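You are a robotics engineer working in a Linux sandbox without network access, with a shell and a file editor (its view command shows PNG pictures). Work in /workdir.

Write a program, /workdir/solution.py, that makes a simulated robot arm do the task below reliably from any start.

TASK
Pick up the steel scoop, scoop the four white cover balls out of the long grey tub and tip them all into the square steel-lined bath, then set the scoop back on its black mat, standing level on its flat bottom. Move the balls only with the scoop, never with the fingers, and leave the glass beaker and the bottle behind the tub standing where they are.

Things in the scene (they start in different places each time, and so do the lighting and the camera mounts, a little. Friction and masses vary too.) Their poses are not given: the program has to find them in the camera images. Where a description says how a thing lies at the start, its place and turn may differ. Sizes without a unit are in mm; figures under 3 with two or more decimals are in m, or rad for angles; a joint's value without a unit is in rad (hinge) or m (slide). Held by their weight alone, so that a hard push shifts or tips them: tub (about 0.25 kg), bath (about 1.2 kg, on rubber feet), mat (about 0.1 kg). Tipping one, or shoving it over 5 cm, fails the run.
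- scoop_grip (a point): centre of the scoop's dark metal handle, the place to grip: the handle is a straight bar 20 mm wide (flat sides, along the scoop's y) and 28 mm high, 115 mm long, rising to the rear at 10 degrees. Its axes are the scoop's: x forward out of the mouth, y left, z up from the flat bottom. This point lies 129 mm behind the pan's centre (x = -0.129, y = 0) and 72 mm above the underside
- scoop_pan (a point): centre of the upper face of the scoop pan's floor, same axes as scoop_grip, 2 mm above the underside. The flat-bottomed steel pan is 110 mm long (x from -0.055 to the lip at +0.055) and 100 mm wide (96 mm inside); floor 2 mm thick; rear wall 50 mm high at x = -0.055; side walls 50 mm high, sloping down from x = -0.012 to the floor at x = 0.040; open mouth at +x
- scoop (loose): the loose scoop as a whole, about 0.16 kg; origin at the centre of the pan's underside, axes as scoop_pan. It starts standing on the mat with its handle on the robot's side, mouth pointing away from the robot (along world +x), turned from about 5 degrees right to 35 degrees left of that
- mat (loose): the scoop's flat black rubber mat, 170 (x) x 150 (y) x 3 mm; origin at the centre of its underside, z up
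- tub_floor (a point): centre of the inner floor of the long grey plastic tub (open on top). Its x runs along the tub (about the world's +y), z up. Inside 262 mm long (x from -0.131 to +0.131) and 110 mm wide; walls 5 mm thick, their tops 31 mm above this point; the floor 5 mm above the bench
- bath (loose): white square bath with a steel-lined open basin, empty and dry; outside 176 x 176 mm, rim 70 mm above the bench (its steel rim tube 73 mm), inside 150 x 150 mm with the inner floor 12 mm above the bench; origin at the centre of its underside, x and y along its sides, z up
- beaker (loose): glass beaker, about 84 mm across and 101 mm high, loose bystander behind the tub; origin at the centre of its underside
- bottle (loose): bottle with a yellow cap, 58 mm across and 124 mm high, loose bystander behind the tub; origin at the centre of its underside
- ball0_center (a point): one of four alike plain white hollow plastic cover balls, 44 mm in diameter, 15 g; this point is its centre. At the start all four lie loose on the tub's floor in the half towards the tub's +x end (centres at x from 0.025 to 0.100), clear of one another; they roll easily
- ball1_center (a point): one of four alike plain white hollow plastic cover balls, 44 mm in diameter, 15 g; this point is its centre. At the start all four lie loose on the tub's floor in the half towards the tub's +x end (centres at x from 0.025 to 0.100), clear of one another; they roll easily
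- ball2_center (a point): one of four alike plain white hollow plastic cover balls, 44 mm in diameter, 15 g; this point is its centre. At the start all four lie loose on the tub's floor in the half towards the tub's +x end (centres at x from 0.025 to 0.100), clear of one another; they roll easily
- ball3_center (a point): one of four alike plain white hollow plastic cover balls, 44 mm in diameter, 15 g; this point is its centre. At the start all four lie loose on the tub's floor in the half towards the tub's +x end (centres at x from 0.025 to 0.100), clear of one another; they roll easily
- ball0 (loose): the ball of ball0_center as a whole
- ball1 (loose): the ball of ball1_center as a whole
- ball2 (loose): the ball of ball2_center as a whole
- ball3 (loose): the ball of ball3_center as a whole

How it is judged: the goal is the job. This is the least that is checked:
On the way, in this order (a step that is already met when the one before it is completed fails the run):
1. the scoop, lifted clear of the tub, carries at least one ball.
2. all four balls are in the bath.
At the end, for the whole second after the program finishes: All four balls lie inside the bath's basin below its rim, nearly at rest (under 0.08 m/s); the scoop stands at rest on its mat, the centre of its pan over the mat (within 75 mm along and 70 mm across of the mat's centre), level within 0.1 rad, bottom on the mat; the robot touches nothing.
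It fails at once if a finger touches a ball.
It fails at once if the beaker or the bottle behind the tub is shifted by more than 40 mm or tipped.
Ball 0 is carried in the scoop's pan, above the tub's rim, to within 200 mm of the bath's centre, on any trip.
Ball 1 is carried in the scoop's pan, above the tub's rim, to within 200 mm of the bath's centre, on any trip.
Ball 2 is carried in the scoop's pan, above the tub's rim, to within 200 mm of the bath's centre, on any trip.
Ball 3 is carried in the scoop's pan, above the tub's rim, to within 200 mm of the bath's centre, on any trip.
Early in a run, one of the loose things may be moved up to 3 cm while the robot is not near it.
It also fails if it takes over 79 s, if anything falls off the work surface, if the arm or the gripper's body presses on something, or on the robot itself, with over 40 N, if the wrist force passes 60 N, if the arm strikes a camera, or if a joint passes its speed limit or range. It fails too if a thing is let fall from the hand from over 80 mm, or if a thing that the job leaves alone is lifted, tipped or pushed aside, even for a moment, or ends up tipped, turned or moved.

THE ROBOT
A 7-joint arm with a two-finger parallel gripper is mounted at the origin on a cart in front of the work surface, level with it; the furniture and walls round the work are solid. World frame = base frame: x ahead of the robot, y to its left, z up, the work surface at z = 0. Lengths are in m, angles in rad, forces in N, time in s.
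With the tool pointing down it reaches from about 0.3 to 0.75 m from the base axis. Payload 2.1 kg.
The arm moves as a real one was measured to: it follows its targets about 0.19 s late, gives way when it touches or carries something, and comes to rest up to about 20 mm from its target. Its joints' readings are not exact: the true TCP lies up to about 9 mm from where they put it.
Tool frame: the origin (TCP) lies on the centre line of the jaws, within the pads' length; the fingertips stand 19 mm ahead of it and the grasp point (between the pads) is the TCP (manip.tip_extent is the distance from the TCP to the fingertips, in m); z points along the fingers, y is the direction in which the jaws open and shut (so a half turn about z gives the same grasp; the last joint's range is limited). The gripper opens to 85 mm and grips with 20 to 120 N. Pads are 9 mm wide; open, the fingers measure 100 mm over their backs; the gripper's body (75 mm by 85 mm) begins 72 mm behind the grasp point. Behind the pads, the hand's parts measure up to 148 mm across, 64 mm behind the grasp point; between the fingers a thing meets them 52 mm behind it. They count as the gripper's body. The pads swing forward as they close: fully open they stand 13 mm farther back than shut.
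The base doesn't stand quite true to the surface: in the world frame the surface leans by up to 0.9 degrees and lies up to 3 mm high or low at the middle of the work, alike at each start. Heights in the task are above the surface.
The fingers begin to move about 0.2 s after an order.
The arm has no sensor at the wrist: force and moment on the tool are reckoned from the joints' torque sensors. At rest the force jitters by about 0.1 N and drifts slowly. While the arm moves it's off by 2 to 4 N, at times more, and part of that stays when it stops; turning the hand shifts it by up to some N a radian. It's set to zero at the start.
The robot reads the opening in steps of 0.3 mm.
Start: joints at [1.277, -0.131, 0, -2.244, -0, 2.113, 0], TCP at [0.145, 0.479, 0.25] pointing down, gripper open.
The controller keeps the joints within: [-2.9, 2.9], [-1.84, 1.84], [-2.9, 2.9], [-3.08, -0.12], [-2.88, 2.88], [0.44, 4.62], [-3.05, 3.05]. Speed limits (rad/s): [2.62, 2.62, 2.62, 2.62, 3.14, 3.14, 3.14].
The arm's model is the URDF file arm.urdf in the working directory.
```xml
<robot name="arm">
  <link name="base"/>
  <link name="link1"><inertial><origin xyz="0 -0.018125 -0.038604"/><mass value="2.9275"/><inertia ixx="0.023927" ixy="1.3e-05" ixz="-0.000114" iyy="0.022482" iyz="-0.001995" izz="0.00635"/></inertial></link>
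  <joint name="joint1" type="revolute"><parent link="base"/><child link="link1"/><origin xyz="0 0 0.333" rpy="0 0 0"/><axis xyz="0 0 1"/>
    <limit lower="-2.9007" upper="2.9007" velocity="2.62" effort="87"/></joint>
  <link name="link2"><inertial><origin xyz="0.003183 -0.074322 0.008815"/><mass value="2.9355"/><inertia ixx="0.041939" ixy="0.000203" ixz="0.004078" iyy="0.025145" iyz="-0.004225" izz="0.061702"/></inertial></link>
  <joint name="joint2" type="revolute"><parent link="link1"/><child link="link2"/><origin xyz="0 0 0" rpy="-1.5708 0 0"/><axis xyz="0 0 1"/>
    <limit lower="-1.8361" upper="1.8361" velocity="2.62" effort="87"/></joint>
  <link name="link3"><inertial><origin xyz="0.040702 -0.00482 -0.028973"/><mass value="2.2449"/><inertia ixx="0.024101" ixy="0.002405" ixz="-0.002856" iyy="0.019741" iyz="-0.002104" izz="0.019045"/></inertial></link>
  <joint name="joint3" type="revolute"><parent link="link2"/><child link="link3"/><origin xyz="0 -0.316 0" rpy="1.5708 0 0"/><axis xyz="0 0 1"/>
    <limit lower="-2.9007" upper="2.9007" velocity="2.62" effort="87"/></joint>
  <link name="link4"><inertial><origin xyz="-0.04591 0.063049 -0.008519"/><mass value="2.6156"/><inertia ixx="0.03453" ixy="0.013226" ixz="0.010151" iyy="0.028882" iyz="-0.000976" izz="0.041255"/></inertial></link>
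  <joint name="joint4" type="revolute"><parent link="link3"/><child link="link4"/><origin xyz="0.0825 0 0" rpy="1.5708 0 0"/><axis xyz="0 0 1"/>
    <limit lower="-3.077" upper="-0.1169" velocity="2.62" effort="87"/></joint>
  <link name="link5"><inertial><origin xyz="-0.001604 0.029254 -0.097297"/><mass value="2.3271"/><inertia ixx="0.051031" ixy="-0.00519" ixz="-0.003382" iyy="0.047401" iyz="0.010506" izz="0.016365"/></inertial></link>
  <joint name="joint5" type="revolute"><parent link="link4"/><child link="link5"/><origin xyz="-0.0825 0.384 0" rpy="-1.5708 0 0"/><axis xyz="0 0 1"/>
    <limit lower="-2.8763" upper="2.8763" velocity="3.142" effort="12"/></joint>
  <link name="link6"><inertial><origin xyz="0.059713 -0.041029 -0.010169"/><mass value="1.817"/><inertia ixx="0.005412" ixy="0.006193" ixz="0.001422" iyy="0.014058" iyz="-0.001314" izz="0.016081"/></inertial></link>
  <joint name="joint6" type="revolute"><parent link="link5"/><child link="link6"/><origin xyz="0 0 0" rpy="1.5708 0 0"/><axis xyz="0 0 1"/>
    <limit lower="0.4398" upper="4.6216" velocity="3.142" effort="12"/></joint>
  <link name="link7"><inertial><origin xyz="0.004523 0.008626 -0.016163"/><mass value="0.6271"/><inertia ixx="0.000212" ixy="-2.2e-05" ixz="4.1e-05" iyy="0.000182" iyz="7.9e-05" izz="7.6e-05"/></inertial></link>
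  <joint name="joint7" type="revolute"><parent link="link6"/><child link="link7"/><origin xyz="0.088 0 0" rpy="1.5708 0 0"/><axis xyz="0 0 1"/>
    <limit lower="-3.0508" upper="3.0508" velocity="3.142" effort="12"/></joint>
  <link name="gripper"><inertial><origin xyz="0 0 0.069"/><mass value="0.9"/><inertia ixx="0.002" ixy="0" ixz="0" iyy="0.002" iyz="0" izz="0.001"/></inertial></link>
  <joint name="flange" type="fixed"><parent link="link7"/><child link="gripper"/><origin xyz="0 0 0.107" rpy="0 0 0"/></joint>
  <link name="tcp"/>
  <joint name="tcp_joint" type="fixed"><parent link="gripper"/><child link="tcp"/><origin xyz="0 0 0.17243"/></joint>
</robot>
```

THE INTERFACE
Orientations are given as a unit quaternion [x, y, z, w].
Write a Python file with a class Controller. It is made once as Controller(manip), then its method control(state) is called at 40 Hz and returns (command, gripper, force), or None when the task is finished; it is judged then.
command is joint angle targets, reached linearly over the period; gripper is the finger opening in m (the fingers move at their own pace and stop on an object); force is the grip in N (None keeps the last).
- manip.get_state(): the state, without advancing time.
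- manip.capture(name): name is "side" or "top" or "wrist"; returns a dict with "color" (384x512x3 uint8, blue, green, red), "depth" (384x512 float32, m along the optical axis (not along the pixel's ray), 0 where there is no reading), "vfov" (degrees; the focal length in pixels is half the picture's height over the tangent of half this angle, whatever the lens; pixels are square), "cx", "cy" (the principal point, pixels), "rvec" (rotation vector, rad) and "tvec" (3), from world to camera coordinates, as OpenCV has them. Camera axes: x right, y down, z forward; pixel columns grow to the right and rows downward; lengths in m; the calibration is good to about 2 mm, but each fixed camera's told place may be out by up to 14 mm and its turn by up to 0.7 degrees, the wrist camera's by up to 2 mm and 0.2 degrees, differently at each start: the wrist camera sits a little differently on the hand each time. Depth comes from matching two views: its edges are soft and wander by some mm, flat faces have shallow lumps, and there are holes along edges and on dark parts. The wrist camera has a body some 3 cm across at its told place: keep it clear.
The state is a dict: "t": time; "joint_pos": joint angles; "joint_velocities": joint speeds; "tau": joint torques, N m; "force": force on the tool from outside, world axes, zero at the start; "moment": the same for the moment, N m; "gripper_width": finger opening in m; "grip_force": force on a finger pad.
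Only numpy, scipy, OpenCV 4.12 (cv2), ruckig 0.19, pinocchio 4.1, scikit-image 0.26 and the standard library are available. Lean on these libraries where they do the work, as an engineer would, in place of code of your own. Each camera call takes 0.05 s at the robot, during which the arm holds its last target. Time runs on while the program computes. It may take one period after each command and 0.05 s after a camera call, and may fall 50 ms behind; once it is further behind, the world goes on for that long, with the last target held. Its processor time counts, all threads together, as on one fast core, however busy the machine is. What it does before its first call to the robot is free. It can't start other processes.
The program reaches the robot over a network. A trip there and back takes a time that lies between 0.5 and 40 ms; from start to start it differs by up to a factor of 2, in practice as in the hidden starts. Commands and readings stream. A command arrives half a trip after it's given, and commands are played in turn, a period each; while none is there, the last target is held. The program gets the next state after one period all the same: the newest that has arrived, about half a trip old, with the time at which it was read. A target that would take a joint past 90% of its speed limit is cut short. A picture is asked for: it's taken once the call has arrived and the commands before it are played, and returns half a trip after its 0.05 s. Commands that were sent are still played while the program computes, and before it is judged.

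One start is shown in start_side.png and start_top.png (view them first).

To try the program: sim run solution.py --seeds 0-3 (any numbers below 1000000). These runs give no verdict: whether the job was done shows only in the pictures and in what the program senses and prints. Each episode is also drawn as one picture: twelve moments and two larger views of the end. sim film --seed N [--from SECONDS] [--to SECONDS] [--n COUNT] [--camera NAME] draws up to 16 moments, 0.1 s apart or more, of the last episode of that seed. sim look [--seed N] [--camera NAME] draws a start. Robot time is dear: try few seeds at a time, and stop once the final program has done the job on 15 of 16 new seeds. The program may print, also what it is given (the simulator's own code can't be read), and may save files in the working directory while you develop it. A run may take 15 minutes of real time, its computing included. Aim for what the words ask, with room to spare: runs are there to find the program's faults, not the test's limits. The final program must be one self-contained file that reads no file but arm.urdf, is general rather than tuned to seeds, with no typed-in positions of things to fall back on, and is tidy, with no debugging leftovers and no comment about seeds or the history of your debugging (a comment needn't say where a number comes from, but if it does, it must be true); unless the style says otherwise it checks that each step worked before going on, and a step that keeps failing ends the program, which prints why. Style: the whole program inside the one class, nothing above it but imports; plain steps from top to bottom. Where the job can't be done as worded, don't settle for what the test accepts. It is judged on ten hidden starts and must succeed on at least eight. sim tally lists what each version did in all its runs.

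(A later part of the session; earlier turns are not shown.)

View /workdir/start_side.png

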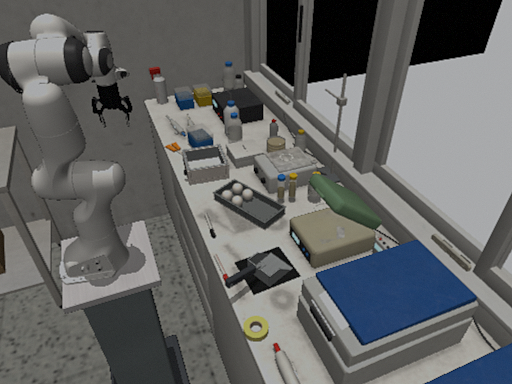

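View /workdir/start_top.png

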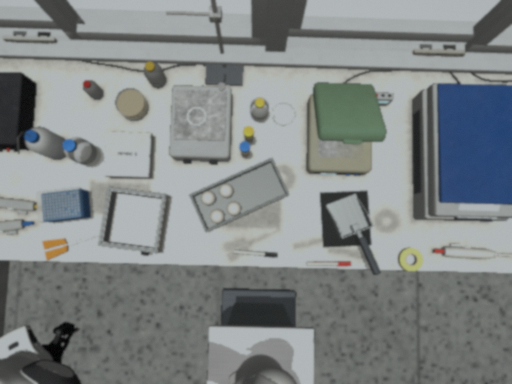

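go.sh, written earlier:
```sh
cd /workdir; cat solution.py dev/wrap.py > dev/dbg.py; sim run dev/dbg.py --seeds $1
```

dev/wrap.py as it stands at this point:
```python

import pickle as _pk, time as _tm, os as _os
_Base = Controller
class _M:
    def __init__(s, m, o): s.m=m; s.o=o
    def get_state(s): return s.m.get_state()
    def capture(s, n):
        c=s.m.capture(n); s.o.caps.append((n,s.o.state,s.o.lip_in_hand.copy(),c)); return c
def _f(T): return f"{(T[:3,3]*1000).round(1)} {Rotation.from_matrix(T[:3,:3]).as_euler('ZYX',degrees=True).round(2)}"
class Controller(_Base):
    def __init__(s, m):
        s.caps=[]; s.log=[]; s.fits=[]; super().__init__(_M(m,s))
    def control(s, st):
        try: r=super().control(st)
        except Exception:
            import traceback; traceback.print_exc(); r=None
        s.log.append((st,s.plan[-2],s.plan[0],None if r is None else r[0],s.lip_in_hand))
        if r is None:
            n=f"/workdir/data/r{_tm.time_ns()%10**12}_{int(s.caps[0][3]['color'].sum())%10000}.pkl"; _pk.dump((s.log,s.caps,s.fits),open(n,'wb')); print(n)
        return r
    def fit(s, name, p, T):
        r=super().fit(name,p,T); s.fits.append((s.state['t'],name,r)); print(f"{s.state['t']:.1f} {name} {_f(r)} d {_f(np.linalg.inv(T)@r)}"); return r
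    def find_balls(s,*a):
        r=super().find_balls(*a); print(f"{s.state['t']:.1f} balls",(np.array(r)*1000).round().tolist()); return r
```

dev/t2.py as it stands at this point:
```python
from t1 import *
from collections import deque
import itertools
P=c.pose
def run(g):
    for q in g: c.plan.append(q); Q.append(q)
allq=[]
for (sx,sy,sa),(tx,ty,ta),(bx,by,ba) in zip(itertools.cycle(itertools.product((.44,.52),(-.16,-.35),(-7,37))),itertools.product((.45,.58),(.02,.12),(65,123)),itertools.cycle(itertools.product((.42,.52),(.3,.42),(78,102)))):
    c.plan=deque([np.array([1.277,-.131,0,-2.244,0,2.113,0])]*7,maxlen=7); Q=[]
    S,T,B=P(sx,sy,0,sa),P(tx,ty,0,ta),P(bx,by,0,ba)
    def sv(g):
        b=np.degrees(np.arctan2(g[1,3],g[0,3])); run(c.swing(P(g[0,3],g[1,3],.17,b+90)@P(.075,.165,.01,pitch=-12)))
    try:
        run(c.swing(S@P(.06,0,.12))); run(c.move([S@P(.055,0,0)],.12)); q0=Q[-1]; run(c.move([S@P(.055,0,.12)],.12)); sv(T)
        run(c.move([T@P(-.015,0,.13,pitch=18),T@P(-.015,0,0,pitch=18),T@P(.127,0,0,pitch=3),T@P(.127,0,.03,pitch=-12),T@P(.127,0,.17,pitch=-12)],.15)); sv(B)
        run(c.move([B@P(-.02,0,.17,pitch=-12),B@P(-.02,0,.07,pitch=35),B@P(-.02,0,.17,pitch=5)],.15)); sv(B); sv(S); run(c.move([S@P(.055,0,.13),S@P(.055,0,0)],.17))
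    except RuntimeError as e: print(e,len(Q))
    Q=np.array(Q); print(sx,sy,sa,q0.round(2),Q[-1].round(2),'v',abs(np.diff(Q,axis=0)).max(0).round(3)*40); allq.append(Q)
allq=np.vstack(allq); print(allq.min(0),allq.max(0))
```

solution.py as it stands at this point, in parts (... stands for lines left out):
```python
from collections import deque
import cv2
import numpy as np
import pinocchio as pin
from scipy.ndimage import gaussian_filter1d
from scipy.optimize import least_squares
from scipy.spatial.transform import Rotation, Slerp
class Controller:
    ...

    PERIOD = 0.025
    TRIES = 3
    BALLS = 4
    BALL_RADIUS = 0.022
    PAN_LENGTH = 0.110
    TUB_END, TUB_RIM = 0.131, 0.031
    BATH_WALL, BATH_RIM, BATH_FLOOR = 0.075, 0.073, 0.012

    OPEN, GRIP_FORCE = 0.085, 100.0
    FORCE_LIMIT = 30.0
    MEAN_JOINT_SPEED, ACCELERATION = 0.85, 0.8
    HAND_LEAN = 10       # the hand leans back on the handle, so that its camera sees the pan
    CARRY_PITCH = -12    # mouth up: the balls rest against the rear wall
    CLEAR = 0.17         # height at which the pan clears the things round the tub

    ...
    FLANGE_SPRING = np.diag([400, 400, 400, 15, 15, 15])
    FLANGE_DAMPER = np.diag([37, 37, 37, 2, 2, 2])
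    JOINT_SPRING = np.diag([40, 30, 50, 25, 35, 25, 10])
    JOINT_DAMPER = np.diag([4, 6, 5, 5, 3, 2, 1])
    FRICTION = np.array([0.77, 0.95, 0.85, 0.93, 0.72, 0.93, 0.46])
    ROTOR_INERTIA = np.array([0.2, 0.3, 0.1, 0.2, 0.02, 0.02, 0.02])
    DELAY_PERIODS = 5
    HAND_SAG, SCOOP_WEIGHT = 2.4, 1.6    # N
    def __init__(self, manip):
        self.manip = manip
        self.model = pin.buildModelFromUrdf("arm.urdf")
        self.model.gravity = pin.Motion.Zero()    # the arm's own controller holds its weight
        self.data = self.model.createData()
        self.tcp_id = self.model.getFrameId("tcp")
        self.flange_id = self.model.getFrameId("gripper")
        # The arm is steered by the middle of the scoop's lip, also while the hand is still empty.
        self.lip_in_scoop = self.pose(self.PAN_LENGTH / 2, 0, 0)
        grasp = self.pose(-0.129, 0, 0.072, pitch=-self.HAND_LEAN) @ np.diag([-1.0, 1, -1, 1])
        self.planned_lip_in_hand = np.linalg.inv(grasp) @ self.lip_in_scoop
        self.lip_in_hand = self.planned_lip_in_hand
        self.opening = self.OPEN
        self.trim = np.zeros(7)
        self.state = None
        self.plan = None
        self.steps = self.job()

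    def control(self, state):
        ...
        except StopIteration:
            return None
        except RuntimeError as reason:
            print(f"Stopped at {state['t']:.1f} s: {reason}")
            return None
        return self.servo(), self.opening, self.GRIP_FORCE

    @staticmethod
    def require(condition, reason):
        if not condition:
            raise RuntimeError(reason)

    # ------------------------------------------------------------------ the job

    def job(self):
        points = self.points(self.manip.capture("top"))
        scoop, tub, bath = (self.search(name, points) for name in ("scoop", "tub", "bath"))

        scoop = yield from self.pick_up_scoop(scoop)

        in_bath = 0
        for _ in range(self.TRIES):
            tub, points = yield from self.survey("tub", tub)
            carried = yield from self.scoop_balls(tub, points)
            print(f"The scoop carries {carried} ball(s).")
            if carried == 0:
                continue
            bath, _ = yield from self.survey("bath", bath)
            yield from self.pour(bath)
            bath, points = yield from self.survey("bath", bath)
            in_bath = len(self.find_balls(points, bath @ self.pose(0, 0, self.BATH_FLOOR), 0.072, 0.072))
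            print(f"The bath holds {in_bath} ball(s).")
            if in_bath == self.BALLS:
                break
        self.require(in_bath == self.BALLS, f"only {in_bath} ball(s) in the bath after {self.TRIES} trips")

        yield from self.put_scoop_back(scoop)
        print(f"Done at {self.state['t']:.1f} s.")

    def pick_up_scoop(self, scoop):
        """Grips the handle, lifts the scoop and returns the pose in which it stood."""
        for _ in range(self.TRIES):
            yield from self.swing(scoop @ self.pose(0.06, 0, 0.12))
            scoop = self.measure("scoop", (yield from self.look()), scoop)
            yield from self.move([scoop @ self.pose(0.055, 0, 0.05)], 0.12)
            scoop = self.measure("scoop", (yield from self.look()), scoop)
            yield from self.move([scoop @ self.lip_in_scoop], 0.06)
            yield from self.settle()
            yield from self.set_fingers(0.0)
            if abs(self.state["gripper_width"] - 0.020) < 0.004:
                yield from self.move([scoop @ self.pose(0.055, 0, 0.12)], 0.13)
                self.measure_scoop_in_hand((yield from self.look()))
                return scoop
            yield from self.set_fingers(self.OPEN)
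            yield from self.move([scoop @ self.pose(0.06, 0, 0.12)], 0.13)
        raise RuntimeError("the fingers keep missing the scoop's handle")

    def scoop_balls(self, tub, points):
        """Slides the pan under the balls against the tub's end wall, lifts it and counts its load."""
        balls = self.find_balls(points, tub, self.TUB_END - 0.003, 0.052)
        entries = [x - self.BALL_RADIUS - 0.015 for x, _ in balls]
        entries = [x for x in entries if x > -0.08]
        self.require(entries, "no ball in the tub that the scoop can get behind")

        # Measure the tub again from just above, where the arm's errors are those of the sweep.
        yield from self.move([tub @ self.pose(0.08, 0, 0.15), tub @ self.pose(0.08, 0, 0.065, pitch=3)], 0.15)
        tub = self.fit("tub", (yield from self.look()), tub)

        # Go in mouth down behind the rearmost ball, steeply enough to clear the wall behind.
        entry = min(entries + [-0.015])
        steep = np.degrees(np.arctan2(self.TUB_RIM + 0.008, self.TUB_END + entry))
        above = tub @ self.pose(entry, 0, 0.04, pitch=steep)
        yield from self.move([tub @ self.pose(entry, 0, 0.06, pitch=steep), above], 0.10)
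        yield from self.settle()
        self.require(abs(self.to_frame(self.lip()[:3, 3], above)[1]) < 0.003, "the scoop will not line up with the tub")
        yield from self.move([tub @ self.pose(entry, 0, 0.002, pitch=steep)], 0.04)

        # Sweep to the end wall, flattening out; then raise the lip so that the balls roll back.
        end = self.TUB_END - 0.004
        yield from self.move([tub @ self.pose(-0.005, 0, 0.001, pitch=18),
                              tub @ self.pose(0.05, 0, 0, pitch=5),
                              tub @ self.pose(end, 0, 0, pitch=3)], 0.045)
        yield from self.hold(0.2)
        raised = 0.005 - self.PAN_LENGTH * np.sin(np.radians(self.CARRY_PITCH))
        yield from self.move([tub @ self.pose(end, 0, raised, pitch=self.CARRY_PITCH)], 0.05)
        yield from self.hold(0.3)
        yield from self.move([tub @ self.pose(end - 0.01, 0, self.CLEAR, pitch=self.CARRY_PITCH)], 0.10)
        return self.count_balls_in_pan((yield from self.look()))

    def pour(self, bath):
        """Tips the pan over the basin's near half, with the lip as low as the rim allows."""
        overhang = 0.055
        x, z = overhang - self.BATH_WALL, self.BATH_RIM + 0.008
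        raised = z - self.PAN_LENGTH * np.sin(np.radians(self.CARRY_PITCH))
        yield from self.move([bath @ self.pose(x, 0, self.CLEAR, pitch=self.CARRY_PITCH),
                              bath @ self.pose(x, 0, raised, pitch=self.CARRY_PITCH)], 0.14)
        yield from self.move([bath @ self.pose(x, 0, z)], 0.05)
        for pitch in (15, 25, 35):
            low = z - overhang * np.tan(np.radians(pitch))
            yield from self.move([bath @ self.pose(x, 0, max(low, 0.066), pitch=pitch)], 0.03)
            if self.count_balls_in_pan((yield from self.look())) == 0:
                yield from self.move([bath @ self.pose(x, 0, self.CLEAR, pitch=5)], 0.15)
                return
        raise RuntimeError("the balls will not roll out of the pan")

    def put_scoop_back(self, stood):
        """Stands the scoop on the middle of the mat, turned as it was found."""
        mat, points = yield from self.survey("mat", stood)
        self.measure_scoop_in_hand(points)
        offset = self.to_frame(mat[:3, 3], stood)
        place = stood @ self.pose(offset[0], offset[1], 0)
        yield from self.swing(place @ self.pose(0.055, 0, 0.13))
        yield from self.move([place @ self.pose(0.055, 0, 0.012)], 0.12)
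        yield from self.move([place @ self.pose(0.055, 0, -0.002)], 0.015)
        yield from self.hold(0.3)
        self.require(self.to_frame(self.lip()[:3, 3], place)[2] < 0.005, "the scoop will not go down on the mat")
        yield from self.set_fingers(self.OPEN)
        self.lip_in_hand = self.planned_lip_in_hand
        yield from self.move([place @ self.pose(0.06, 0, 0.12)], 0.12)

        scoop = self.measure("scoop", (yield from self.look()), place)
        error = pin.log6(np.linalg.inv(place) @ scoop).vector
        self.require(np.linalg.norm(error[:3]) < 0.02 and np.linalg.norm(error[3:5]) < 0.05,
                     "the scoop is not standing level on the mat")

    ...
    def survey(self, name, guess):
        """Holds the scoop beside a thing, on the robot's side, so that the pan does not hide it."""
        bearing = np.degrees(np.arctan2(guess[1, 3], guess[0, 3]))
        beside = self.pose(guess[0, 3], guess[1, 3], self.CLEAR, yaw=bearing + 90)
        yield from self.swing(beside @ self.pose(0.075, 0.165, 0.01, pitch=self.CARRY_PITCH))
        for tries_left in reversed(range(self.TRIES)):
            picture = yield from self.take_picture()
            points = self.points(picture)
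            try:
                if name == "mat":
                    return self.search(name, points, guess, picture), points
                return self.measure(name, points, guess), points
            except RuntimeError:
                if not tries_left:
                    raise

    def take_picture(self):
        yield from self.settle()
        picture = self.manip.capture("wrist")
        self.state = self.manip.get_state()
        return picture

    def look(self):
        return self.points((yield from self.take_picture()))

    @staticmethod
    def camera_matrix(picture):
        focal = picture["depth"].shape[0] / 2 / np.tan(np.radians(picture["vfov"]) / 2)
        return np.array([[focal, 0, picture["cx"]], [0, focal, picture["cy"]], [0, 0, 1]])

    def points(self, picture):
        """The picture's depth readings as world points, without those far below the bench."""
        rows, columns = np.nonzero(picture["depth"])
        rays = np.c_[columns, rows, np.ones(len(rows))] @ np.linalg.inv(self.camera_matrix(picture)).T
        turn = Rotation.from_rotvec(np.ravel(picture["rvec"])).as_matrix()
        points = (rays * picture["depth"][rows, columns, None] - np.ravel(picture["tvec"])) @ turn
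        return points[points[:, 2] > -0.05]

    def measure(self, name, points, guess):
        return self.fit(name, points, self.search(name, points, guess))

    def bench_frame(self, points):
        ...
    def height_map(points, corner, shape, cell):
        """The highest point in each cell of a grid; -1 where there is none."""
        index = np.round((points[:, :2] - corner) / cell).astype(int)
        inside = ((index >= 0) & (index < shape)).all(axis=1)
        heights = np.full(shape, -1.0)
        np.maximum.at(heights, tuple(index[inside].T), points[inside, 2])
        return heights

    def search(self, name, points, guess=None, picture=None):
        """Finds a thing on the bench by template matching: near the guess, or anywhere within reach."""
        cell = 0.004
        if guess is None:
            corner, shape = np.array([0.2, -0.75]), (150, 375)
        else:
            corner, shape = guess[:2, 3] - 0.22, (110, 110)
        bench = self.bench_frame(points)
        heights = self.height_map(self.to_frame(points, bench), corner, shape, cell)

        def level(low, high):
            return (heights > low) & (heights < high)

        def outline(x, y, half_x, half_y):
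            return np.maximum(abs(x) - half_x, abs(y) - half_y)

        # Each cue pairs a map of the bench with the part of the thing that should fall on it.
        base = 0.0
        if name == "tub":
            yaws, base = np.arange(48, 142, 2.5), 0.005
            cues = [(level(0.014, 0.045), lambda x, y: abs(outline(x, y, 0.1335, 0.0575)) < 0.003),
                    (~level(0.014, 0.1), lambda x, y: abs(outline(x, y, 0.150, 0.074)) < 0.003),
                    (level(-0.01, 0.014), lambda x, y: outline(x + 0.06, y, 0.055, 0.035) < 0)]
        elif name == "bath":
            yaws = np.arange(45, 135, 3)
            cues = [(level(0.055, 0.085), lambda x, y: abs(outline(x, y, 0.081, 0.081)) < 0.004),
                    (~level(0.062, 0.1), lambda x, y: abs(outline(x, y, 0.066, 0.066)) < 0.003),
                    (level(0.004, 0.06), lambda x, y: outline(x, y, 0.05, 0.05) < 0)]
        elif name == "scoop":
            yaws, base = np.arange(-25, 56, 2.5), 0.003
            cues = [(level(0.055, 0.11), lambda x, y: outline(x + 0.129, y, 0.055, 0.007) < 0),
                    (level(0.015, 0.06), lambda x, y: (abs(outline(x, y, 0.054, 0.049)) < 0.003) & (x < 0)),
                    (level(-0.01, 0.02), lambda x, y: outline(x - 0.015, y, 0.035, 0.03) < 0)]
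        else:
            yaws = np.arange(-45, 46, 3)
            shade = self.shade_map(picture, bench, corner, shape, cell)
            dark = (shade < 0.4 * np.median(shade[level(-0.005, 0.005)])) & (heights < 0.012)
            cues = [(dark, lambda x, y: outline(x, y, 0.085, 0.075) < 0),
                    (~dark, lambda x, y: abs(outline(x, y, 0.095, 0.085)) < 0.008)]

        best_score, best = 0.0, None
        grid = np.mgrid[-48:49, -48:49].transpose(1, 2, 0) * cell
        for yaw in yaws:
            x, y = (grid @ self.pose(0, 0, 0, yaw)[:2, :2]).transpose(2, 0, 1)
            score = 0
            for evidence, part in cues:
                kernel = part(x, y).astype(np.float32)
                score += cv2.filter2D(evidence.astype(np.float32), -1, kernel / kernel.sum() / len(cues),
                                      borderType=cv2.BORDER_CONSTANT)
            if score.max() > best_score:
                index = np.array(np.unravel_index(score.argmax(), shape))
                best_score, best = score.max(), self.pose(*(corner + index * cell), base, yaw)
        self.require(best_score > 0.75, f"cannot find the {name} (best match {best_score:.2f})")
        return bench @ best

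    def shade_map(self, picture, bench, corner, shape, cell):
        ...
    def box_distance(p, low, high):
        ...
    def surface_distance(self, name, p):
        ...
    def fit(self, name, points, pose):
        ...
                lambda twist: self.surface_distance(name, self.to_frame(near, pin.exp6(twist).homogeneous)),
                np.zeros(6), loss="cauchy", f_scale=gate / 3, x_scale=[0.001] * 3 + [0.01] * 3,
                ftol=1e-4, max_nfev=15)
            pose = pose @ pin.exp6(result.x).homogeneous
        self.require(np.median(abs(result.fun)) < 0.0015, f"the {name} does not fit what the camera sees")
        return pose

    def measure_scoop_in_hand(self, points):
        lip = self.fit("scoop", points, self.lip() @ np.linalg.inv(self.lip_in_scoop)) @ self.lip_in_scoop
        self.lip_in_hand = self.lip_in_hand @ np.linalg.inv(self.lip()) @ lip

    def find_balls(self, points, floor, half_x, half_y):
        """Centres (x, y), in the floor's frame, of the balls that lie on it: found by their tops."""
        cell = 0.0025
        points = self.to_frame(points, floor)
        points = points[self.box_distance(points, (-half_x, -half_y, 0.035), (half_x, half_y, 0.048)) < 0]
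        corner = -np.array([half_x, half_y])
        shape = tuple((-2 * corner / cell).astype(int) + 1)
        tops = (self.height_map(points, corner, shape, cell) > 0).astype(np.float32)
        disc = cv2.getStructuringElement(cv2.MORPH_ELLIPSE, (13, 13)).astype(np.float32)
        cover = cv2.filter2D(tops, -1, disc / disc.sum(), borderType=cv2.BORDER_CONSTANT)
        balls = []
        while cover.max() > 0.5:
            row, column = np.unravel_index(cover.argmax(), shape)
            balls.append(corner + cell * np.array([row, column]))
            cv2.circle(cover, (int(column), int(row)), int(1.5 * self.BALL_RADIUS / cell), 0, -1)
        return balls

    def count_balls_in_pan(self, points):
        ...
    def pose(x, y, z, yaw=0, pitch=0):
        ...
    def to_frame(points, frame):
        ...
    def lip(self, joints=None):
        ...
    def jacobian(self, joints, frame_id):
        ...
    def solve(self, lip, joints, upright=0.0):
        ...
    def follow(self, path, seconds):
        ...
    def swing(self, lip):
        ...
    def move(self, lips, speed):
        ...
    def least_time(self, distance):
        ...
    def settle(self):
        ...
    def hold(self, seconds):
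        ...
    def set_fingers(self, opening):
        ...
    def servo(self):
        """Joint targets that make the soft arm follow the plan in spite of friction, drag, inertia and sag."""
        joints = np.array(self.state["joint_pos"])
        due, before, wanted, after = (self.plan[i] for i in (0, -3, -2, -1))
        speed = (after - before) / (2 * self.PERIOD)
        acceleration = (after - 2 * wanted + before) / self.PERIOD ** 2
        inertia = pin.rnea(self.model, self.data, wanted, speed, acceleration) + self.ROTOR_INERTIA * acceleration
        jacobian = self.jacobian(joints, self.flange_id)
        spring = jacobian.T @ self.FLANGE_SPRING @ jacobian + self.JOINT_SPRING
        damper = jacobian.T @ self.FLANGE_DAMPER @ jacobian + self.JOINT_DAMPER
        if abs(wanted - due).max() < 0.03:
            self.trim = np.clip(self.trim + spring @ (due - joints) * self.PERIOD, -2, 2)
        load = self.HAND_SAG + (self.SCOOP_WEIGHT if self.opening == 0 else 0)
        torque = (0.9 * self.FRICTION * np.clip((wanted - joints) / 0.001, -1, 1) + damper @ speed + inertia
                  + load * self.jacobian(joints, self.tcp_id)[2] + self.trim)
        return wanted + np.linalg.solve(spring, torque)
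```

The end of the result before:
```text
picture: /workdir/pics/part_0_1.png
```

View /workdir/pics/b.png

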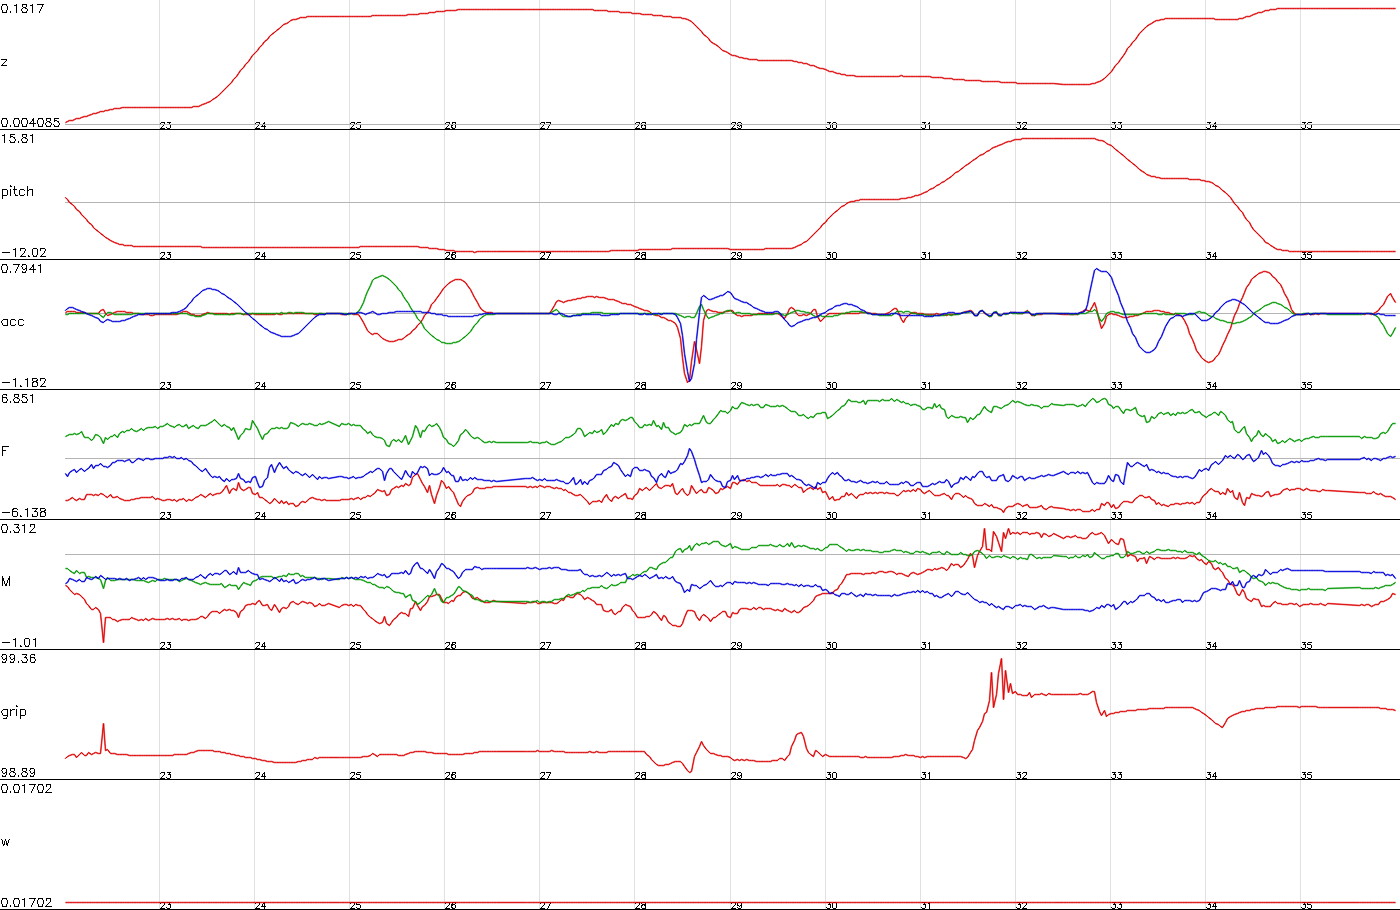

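```bash
cd /workdir; sim film --seed 1 --from 30.8 --to 32.3 --n 16 --camera wrist
```

View /workdir/pics/part_1_1.png

```text
picture: /workdir/pics/part_1_1.png
```

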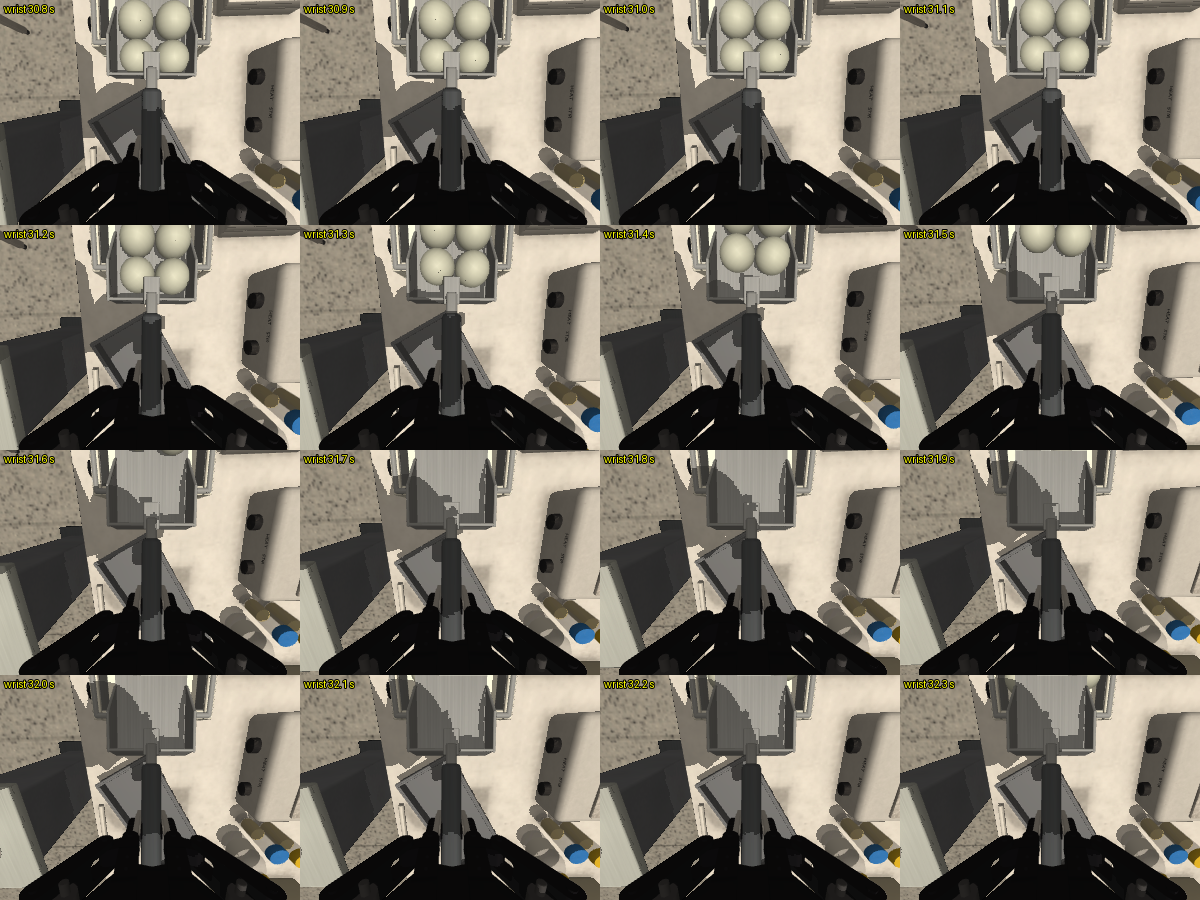

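```bash
cd /workdir; cat > dev/twist.py <<'E'
_J=Controller
class Controller(_J):
    def job(self):
        pts=self.points(self.manip.capture("top")); sc=self.search("scoop",pts)
        yield from self.swing(sc@self.pose(.06,0,.12)); sc=self.measure("scoop",(yield from self.look()),sc)
        yield from self.move([sc@self.pose(.055,0,.05)],.12); sc=self.measure("scoop",(yield from self.look()),sc)
        for F,dz in ((100,0),(120,0),(60,0),(120,-.008),(120,.008)):
            self.GRIP_FORCE=F
            L=sc@self.pose(.055,0,dz)
            yield from self.move([L],.06); yield from self.hold(.3)
            yield from self.set_fingers(0.0)
            G=self.pose(-.184,0,.072)
            M=[]
            for q in self.move([L@G@self.pose(0,0,0,pitch=9)@np.linalg.inv(G)],.02):
                M.append(self.state['moment']@sc[:3,1]); yield q
            print(F,dz,round(self.state['gripper_width'],4),np.round(np.array(M[::4])-M[0],2).tolist())
            yield from self.set_fingers(.05)
E
cat solution.py dev/wrap.py dev/twist.py > dev/dbg.py; sim run dev/dbg.py --seeds 1
```

```text
seed 1: ran (31.47 s, 0.74 s of it while the program computed)
  peaks (forces smoothed over 0.04 s; joint_speed as a share of its limit): {'wrist_N': 10.21, 'joint_speed': 0.52}
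  printed:
    3.3 scoop [ 486.2 -202.6    4.4] [13.92  0.18 -1.11] d [-1.9 -0.2 -1.1] [ 1.42  0.46 -0.1 ]
    5.0 scoop [ 484.5 -201.8    4.4] [13.23  0.24 -1.17] d [-1.4  1.  -1.1] [ 0.73  0.63 -0.11]
    100 0 0.017 [0.0, -0.01, -0.02, -0.01, -0.07, 0.05, -0.03, -0.14, -0.27, -0.43, -0.59, -0.76, -0.92, -1.09, -1.23, -1.33, -1.44, -1.51, -1.7, -1.65, -1.7, -1.36, -1.6]
    120 0 0.0164 [0.0, 0.01, 0.05, 0.05, 0.06, -0.15, -0.17, -0.28, -0.4, -0.56, -0.7, -0.89, -1.06, -1.29, -1.41, -1.54, -1.64, -1.72, -1.8, -1.78, -1.99, -2.05, -1.63]
    60 0 0.0182 [0.0, 0.03, 0.05, 0.06, 0.05, -0.02, -0.03, -0.23, -0.32, -0.44, -0.58, -0.64, -0.85, -0.97, -1.07, -1.12, -1.22, -1.22, -1.28, -1.18, -1.26, -1.28, -1.17]
    120 -0.008 0.0173 [0.0, 0.01, 0.03, 0.05, 0.01, -0.08, 0.01, -0.16, -0.27, -0.4, -0.54, -0.78, -0.97, -1.04, -1.14, -1.21, -1.39, -1.6, -1.62, -1.71, -2.39, -2.17, -1.83]
    120 0.008 0.0155 [0.0, 0.07, 0.1, 0.12, 0.12, -0.45, -0.53, -0.67, -0.82, -0.97, -1.15, -1.35, -1.51, -1.64, -1.79, -1.98, -2.14, -1.93, -2.28, -2.24, -2.27, -2.21, -2.2]
    /workdir/data/r453644275524_8604.pkl
seed 1 drawn, picture: /workdir/pics/film_15_1.png
1 run
```

```bash
cd /workdir; cat > dev/ed.py <<'E'
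s=open('/workdir/solution.py').read()
def rep(a,b):
    global s
    assert s.count(a)==1,(a,s.count(a)); s=s.replace(a,b)
def between(a,b,new):
    global s
    i=s.index(a); j=s.index(b,i) if b else len(s); s=s[:i]+new+s[j:]
def save(): open('/workdir/solution.py','w').write(s)
E
cd dev; python - <<'E'
from ed import *
rep("0.085, 100.0","0.085, 80.0")
rep("        self.trim = np.zeros(7)\n","        self.holding = False\n        self.trim = np.zeros(7)\n")
between("        in_bath = 0\n","    def pick_up_scoop",'''        in_bath = 0
        for _ in range(self.TRIES):
            tub, points = yield from self.survey("tub", tub)
            balls = self.find_balls(points, tub, self.TUB_END - 0.003, 0.052)
            balls = [x for x, _ in balls if x > self.REARMOST_BALL]
            if not balls:
                print("No ball in the tub that the scoop can get behind.")
                break

            carried = yield from self.scoop_balls(tub, min(balls))
            print(f"The scoop carries {carried} ball(s).")
            if carried == 0:
                continue

            bath, _ = yield from self.survey("bath", bath)
            yield from self.pour(bath)

            bath, points = yield from self.survey("bath", bath)
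            in_bath = len(self.find_balls(points, bath @ self.pose(0, 0, self.BATH_FLOOR), 0.072, 0.072))
            print(f"The bath holds {in_bath} ball(s).")
            if in_bath == self.BALLS:
                break

        yield from self.put_scoop_back(scoop)
        self.require(in_bath == self.BALLS, f"{in_bath} of {self.BALLS} balls seen in the bath")
        print(f"Done at {self.state['t']:.1f} s.")

''')
rep("    BATH_WALL,","    REARMOST_BALL = -0.043    # along the tub; farther back there is no room for the pan behind a ball\n    BATH_WALL,")
rep('''            if abs(self.state["gripper_width"] - 0.020) < 0.004:
''','''            if 0.012 < self.state["gripper_width"] < 0.025:
                self.holding = True
''')
rep('''                self.measure_scoop_in_hand((yield from self.look()))
''','''                yield from self.look()
''')
between("    def scoop_balls(","        # Measure the tub again",'''    def scoop_balls(self, tub, rearmost):
        """Slides the pan under the balls against the tub's end wall, lifts it and counts its load."""
''')
rep("entry = min(entries + [-0.015])","entry = min(rearmost - self.BALL_RADIUS - 0.015, -0.015)")
rep('''        yield from self.move([bath @ self.pose(x, 0, self.CLEAR, pitch=self.CARRY_PITCH),
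                              bath @ self.pose(x, 0, raised, pitch=self.CARRY_PITCH)], 0.14)
        yield from self.move([bath @ self.pose(x, 0, z)], 0.05)
''','''        yield from self.move([bath @ self.pose(x, 0, self.CLEAR, pitch=self.CARRY_PITCH)], 0.14)
        yield from self.move([bath @ self.pose(x, 0, raised, pitch=self.CARRY_PITCH), bath @ self.pose(x, 0, z)], 0.07)
''')
rep('''        mat, points = yield from self.survey("mat", stood)
        self.measure_scoop_in_hand(points)
        offset = self.to_frame(mat[:3, 3], stood)
''','''        mat, _ = yield from self.survey("mat", stood)
        offset = self.to_frame(mat[:3, 3], stood)
''')
rep("        self.lip_in_hand = self.planned_lip_in_hand\n        yield","        self.holding, self.lip_in_hand = False, self.planned_lip_in_hand\n        yield")
rep('''        bearing = np.degrees(np.arctan2(guess[1, 3], guess[0, 3]))
        beside = self.pose(guess[0, 3], guess[1, 3], self.CLEAR, yaw=bearing + 90)
        yield from self.swing(beside @ self.pose(0.075, 0.165, 0.01, pitch=self.CARRY_PITCH))
''','''        yaw = np.degrees(np.arctan2(guess[1, 0], guess[0, 0]))
        over = self.pose(guess[0, 3], guess[1, 3], self.CLEAR, yaw=max(yaw, 90))
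        yield from self.swing(over @ self.pose(0.075, 0.165, 0.02, pitch=self.CARRY_PITCH))
''')
rep('''            picture = yield from self.take_picture()
            points = self.points(picture)
''','''            points = yield from self.look()
''')
rep('''                if name == "mat":
                    return self.search(name, points, guess, picture), points
''','')
between("    def take_picture(","    @staticmethod\n    def camera_matrix",'''    def look(self):
        """Takes a wrist picture at rest and returns its points; notes how a held scoop sits in the hand."""
        yield from self.settle()
        self.picture = self.manip.capture("wrist")
        self.state = self.manip.get_state()
        points = self.points(self.picture)
        if self.holding:
            self.measure_scoop_in_hand(points)
        return points

''')
rep("        self.state = None\n","        self.state = None\n        self.picture = None\n")
rep('''        return self.fit(name, points, self.search(name, points, guess))
''','''        found = self.search(name, points, guess)
        return found if name == "mat" else self.fit(name, points, found)
''')
rep("guess=None, picture=None):","guess=None):")
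rep("self.shade_map(picture, bench","self.shade_map(self.picture, bench")
rep('''            if score.max() > best_score:
''','''            if guess is not None:
                score = np.pad(score[35:-35, 35:-35], 35)
            if score.max() > best_score:
''')
between("    def measure_scoop_in_hand","    def find_balls",'''    def measure_scoop_in_hand(self, points):
        for _ in range(self.TRIES):
            lip = self.fit("scoop", points, self.lip() @ np.linalg.inv(self.lip_in_scoop)) @ self.lip_in_scoop
            change = np.linalg.inv(self.lip()) @ lip
            self.lip_in_hand = self.lip_in_hand @ change
            if np.linalg.norm(change[:3, 3]) < 0.003:
                return
        raise RuntimeError("the scoop is not sitting firmly in the hand")

''')
rep("if self.opening == 0 else","if self.holding else")
save()
E
cat > wrap.py <<'E'

import pickle as _pk, time as _tm, os as _os
_Base = Controller
class _M:
    def __init__(s, m, o): s.m=m; s.o=o
    def get_state(s): return s.m.get_state()
    def capture(s, n):
        c=s.m.capture(n); s.o.caps.append((n,s.o.state,s.o.lip_in_hand.copy(),c)); return c
def _f(T): return " ".join(f"{v:.1f}" for v in np.r_[T[:3,3]*1000,Rotation.from_matrix(T[:3,:3]).as_euler('ZYX',degrees=True)])
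class Controller(_Base):
    def __init__(s, m):
        s.caps=[]; s.log=[]; s.fits=[]; s.out=[]; super().__init__(_M(m,s))
    def control(s, st):
        try: r=super().control(st)
        except Exception:
            import traceback; traceback.print_exc(); r=None
        s.log.append((st,s.plan[-2],s.plan[0],None if r is None else r[0],s.lip_in_hand))
        if r is None:
            s.manip.capture('top')
            n=f"/workdir/data/r{_tm.time_ns()%10**12}.pkl"; _pk.dump((s.log,s.caps,s.fits),open(n,'wb')); print(" | ".join(s.out)); print(n)
        return r
    def require(s, c, why):
        if 'best match' in why: s.out.append(why.split()[3]+why[-6:-1])
        if not c: raise RuntimeError(why)
    def fit(s, name, p, T):
        r=super().fit(name,p,T); s.fits.append((s.state['t'],name,r)); d=np.linalg.inv(T)@r
        if not(name=='scoop' and s.holding) or np.linalg.norm(d[:3,3])>0.0015: print(f"{s.state['t']:.1f} {name} {_f(r)}  d {_f(d)}")
        return r
    def find_balls(s,*a):
        r=super().find_balls(*a); print(f"{s.state['t']:.1f} balls",(np.array(r)*1000).round().astype(int).tolist()); return r
E
sed -i 's/b=np.degrees(np.arctan2(g\[1,3\],g\[0,3\])); run(c.swing(P(g\[0,3\],g\[1,3\],.17,b+90)@P(.075,.165,.01/b=np.degrees(np.arctan2(g[1,0],g[0,0])); run(c.swing(P(g[0,3],g[1,3],.17,max(b,90))@P(.075,.165,.02/; s/run(c.move(\[S@P(.055,0,.13),S/run(c.swing(S@P(.055,0,.13))); run(c.move([S/' t2.py; python t2.py; bash go.sh 2-5
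```

```text
0.44 -0.16 -7 [-0.36 -0.28 -0.08 -3.04  0.15  2.93  2.68] [-0.36 -0.28 -0.08 -3.04  0.15  2.93  2.68] v [1.44 1.04 1.08 1.08 1.24 1.08 1.6 ]
0.44 -0.16 37 [-0.6  -0.05 -0.05 -2.71  0.38  2.69  1.5 ] [-0.61 -0.05 -0.04 -2.71  0.38  2.69  1.5 ] v [1.6  1.12 0.68 1.08 1.4  1.   1.6 ]
0.44 -0.35 -7 [-0.8   0.03 -0.03 -2.65  0.34  2.8   2.12] [-0.8   0.03 -0.02 -2.65  0.34  2.8   2.12] v [1.56 1.08 0.84 1.32 1.28 1.24 1.6 ]
0.44 -0.35 37 [-0.97  0.28  0.02 -2.23  0.28  2.49  1.31] [-0.98  0.28  0.02 -2.23  0.28  2.49  1.31] v [1.6  0.8  0.56 0.88 1.48 0.88 1.56]
0.52 -0.16 -7 [-0.31 -0.07 -0.04 -2.82  0.16  2.91  2.77] [-0.31 -0.07 -0.04 -2.82  0.16  2.91  2.77] v [1.2  0.76 0.64 0.96 1.36 1.   1.6 ]
0.52 -0.16 37 [-0.55  0.11 -0.01 -2.51  0.36  2.66  1.63] [-0.55  0.11 -0.   -2.51  0.36  2.66  1.63] v [1.6  1.12 0.36 1.36 1.56 1.12 1.6 ]
0.52 -0.35 -7 [-0.73  0.16  0.01 -2.48  0.26  2.77  2.31] [-0.73  0.16  0.01 -2.48  0.26  2.77  2.31] v [1.32 0.88 0.64 1.24 1.36 1.08 1.6 ]
0.52 -0.35 37 [-0.88  0.4   0.03 -2.05  0.26  2.45  1.45] [-0.88  0.4   0.03 -2.05  0.26  2.45  1.45] v [1.6  0.92 0.36 1.16 1.56 0.92 1.48]
[-1.1331 -0.9006 -0.3104 -3.0396 -0.4116  1.6453  0.    ] [ 1.277   0.6393  0.5285 -1.5389  0.9652  2.9251  2.8511]
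seed 2: ran (48.13 s, 3.16 s of it while the program computed)
  peaks (forces smoothed over 0.04 s; joint_speed as a share of its limit): {'wrist_N': 4.46, 'joint_speed': 0.56}
  printed:
    3.9 scoop 487.5 -256.6 4.8 13.6 0.2 -1.3  d -0.2 1.3 -0.6 1.1 0.2 0.0
    5.5 scoop 487.3 -254.9 4.7 13.4 0.1 -1.4  d -4.6 -1.2 -0.7 -1.6 0.2 -0.0
    12.0 tub 547.9 75.4 1.4 92.1 1.2 -0.2  d 1.3 4.0 -0.8 1.6 -0.0 0.1
    12.0 balls [[27, 28], [94, -24], [37, -27], [94, 28]]
    14.5 tub 550.8 81.1 3.2 92.3 1.0 -0.8  d 5.6 -3.1 1.9 0.2 -0.2 -0.6
    24.9 balls [[-33, -26], [9, -19], [9, 26], [-33, 21]]
    The scoop carries 4 ball(s).
    27.3 bath 468.5 365.4 1.5 81.4 -0.1 -0.8  d 3.4 -0.0 0.7 0.4 -0.7 0.3
    33.1 scoop 456.8 293.3 90.4 81.0 12.3 -1.0  d -1.8 -0.7 8.0 -0.3 -2.6 -0.1
    33.1 scoop 456.2 287.6 77.4 80.7 17.6 -1.1  d -2.8 -0.1 -13.9 -0.2 5.3 -0.1
    33.1 balls []
    36.2 bath 468.3 364.9 0.6 81.4 -0.0 -0.7  d 3.4 0.7 0.6 0.4 -0.7 0.3
    36.2 balls [[-54, -22], [-54, 28], [-17, 6], [50, -27]]
    The bath holds 4 ball(s).
    46.5 scoop 484.3 -268.9 4.9 13.1 0.1 -1.3  d -3.4 -1.8 -0.5 0.6 0.1 0.0
    Done at 46.5 s.
    scoop 0.93 | tub 0.97 | bath 0.94 | scoop 0.90 | scoop 0.91 | tub 0.92 | bath 0.99 | bath 0.94 | mat 0.94 | scoop 0.87
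    /workdir/data/r568682015025.pkl
seed 3: ran (46.88 s, 3.18 s of it while the program computed)
  peaks (forces smoothed over 0.04 s; joint_speed as a share of its limit): {'wrist_N': 4.49, 'joint_speed': 0.6}
  printed:
    3.8 scoop 478.9 -314.8 4.4 26.5 0.9 -1.0  d -1.5 -0.4 -0.4 1.5 0.2 0.1
    5.3 scoop 479.8 -312.3 4.4 26.6 0.8 -1.1  d -3.5 -0.2 -0.9 1.7 0.4 0.1
    9.0 scoop 480.6 -307.9 121.9 27.1 1.0 -0.9  d 0.9 1.2 -1.0 0.3 0.1 0.1
    11.3 tub 479.4 52.3 -0.6 118.1 1.4 0.7  d -1.3 1.4 -0.4 0.1 0.0 0.0
    11.3 balls [[30, -24], [87, -27], [30, 26], [92, 31]]
    13.8 tub 482.3 59.0 3.2 118.1 1.3 -0.0  d 4.4 -5.7 3.9 -0.0 -0.1 -0.8
    24.3 balls [[-36, -26], [9, -19], [9, 26], [-28, 19]]
    The scoop carries 4 ball(s).
    26.7 bath 471.2 334.6 1.9 83.4 0.2 -0.7  d 1.0 -3.2 1.0 -0.6 -0.3 -0.1
    32.5 scoop 461.6 262.8 92.1 83.3 12.2 -0.8  d -1.6 -0.2 8.7 0.0 -2.9 -0.2
    32.5 scoop 461.1 257.2 79.0 83.1 17.6 -0.7  d -2.8 0.0 -13.9 -0.0 5.4 0.1
    32.5 balls []
    35.6 bath 470.9 333.8 0.7 83.3 0.2 -0.6  d 3.1 0.6 1.0 -0.7 -0.3 -0.1
    35.6 balls [[-52, -49], [-52, 53], [6, 16], [50, 11]]
    The bath holds 4 ball(s).
    45.2 scoop 475.6 -322.4 4.5 26.7 0.8 -1.1  d -1.3 -2.2 -0.5 -0.8 0.2 0.1
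    Done at 45.2 s.
    scoop 0.90 | tub 0.98 | bath 0.97 | scoop 0.89 | scoop 0.92 | tub 0.94 | bath 1.00 | bath 0.94 | mat 0.94 | scoop 0.87
    /workdir/data/r566104725242.pkl
seed 4: ran (48.95 s, 3.16 s of it while the program computed)
  peaks (forces smoothed over 0.04 s; joint_speed as a share of its limit): {'wrist_N': 4.45, 'joint_speed': 0.54}
  printed:
    3.9 scoop 498.3 -236.4 4.9 11.0 0.0 -1.2  d -2.0 -2.2 -1.0 1.0 0.3 -0.1
    5.7 scoop 498.3 -235.4 4.4 10.4 0.0 -1.2  d -3.8 1.5 -1.0 0.4 0.4 -0.1
    12.2 tub 494.9 80.5 0.3 109.5 1.4 0.4  d -1.3 1.5 -0.6 1.5 -0.0 0.1
    12.2 balls [[34, 31], [37, -22], [92, 31], [92, -30]]
    14.8 tub 498.4 87.2 2.3 109.5 1.2 -0.3  d 5.2 -5.5 2.2 0.0 -0.2 -0.7
    25.2 balls [[-36, 26], [9, -26], [9, 16], [-31, -19]]
    The scoop carries 4 ball(s).
    27.8 bath 464.6 375.2 2.4 83.7 -0.1 -0.8  d 1.3 -0.5 0.8 -0.3 -0.3 -0.1
    33.8 scoop 455.3 303.0 91.6 83.7 12.1 -0.6  d -1.6 -0.1 8.3 0.2 -2.9 0.1
    33.8 scoop 454.7 297.2 78.6 83.3 17.6 -0.6  d -2.9 0.0 -14.0 -0.3 5.4 0.1
    33.8 balls []
    36.9 bath 464.6 374.0 1.1 83.8 0.1 -0.7  d 2.7 0.3 0.9 -0.2 -0.3 -0.1
    36.9 balls [[-52, 3], [8, 50], [48, -52], [13, 8]]
    The bath holds 4 ball(s).
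    47.3 scoop 489.8 -249.8 4.8 10.4 0.1 -1.3  d -1.0 -2.5 -0.8 -2.1 0.3 -0.1
    Done at 47.3 s.
    scoop 0.92 | tub 0.98 | bath 0.94 | scoop 0.89 | scoop 0.90 | tub 0.96 | bath 1.00 | bath 0.94 | mat 0.94 | scoop 0.88
    /workdir/data/r567810042951.pkl
seed 5: ran (48.04 s, 3.08 s of it while the program computed)
  peaks (forces smoothed over 0.04 s; joint_speed as a share of its limit): {'wrist_N': 4.78, 'joint_speed': 0.61}
  printed:
    3.9 scoop 470.7 -288.2 3.0 19.9 0.6 -1.3  d -2.1 -1.7 -0.7 -2.6 0.3 -0.1
    5.7 scoop 471.1 -286.6 3.1 20.1 0.5 -1.2  d -4.2 -1.1 -0.8 0.1 0.4 0.1
    9.7 scoop 471.8 -282.2 121.3 21.1 0.9 -1.2  d 0.9 1.2 -0.6 0.8 0.2 -0.0
    12.1 tub 483.0 56.3 0.2 91.0 1.3 0.0  d -1.8 5.0 -0.3 0.5 -0.0 0.1
    12.1 balls [[27, 31], [97, -30], [94, 26], [30, -27]]
    14.6 tub 486.0 61.7 2.0 91.2 1.0 -0.6  d 5.4 -3.1 1.9 0.3 -0.3 -0.7
    25.0 balls [[-33, 24], [9, -26], [9, 16], [-28, -19]]
    The scoop carries 4 ball(s).
    27.4 bath 426.5 381.4 0.4 81.3 -0.0 -0.5  d 3.1 1.9 1.1 0.3 -0.3 0.2
    32.9 scoop 414.5 304.9 77.4 80.8 17.1 -0.4  d -2.9 -0.5 -4.5 -0.3 2.0 0.2
    32.9 balls []
    35.9 bath 426.2 381.7 0.8 81.3 -0.2 -0.6  d 0.3 0.4 1.0 0.3 -0.4 0.0
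    35.9 balls [[-54, -39], [-52, 18], [-32, 53], [-9, 11]]
    The bath holds 4 ball(s).
    46.4 scoop 466.0 -305.6 3.1 19.3 0.6 -1.3  d -0.9 0.9 -0.6 1.8 0.3 -0.1
    Done at 46.4 s.
    scoop 0.90 | tub 0.98 | bath 0.97 | scoop 0.88 | scoop 0.90 | tub 0.93 | bath 0.92 | bath 0.94 | mat 0.95 | scoop 0.88
    /workdir/data/r569924315213.pkl
seed 2 drawn, picture: /workdir/pics/film_19_2.png
seed 3 drawn, picture: /workdir/pics/film_19_3.png
seed 4 drawn, picture: /workdir/pics/film_19_4.png
seed 5 drawn, picture: /workdir/pics/film_19_5.png
4 run
```

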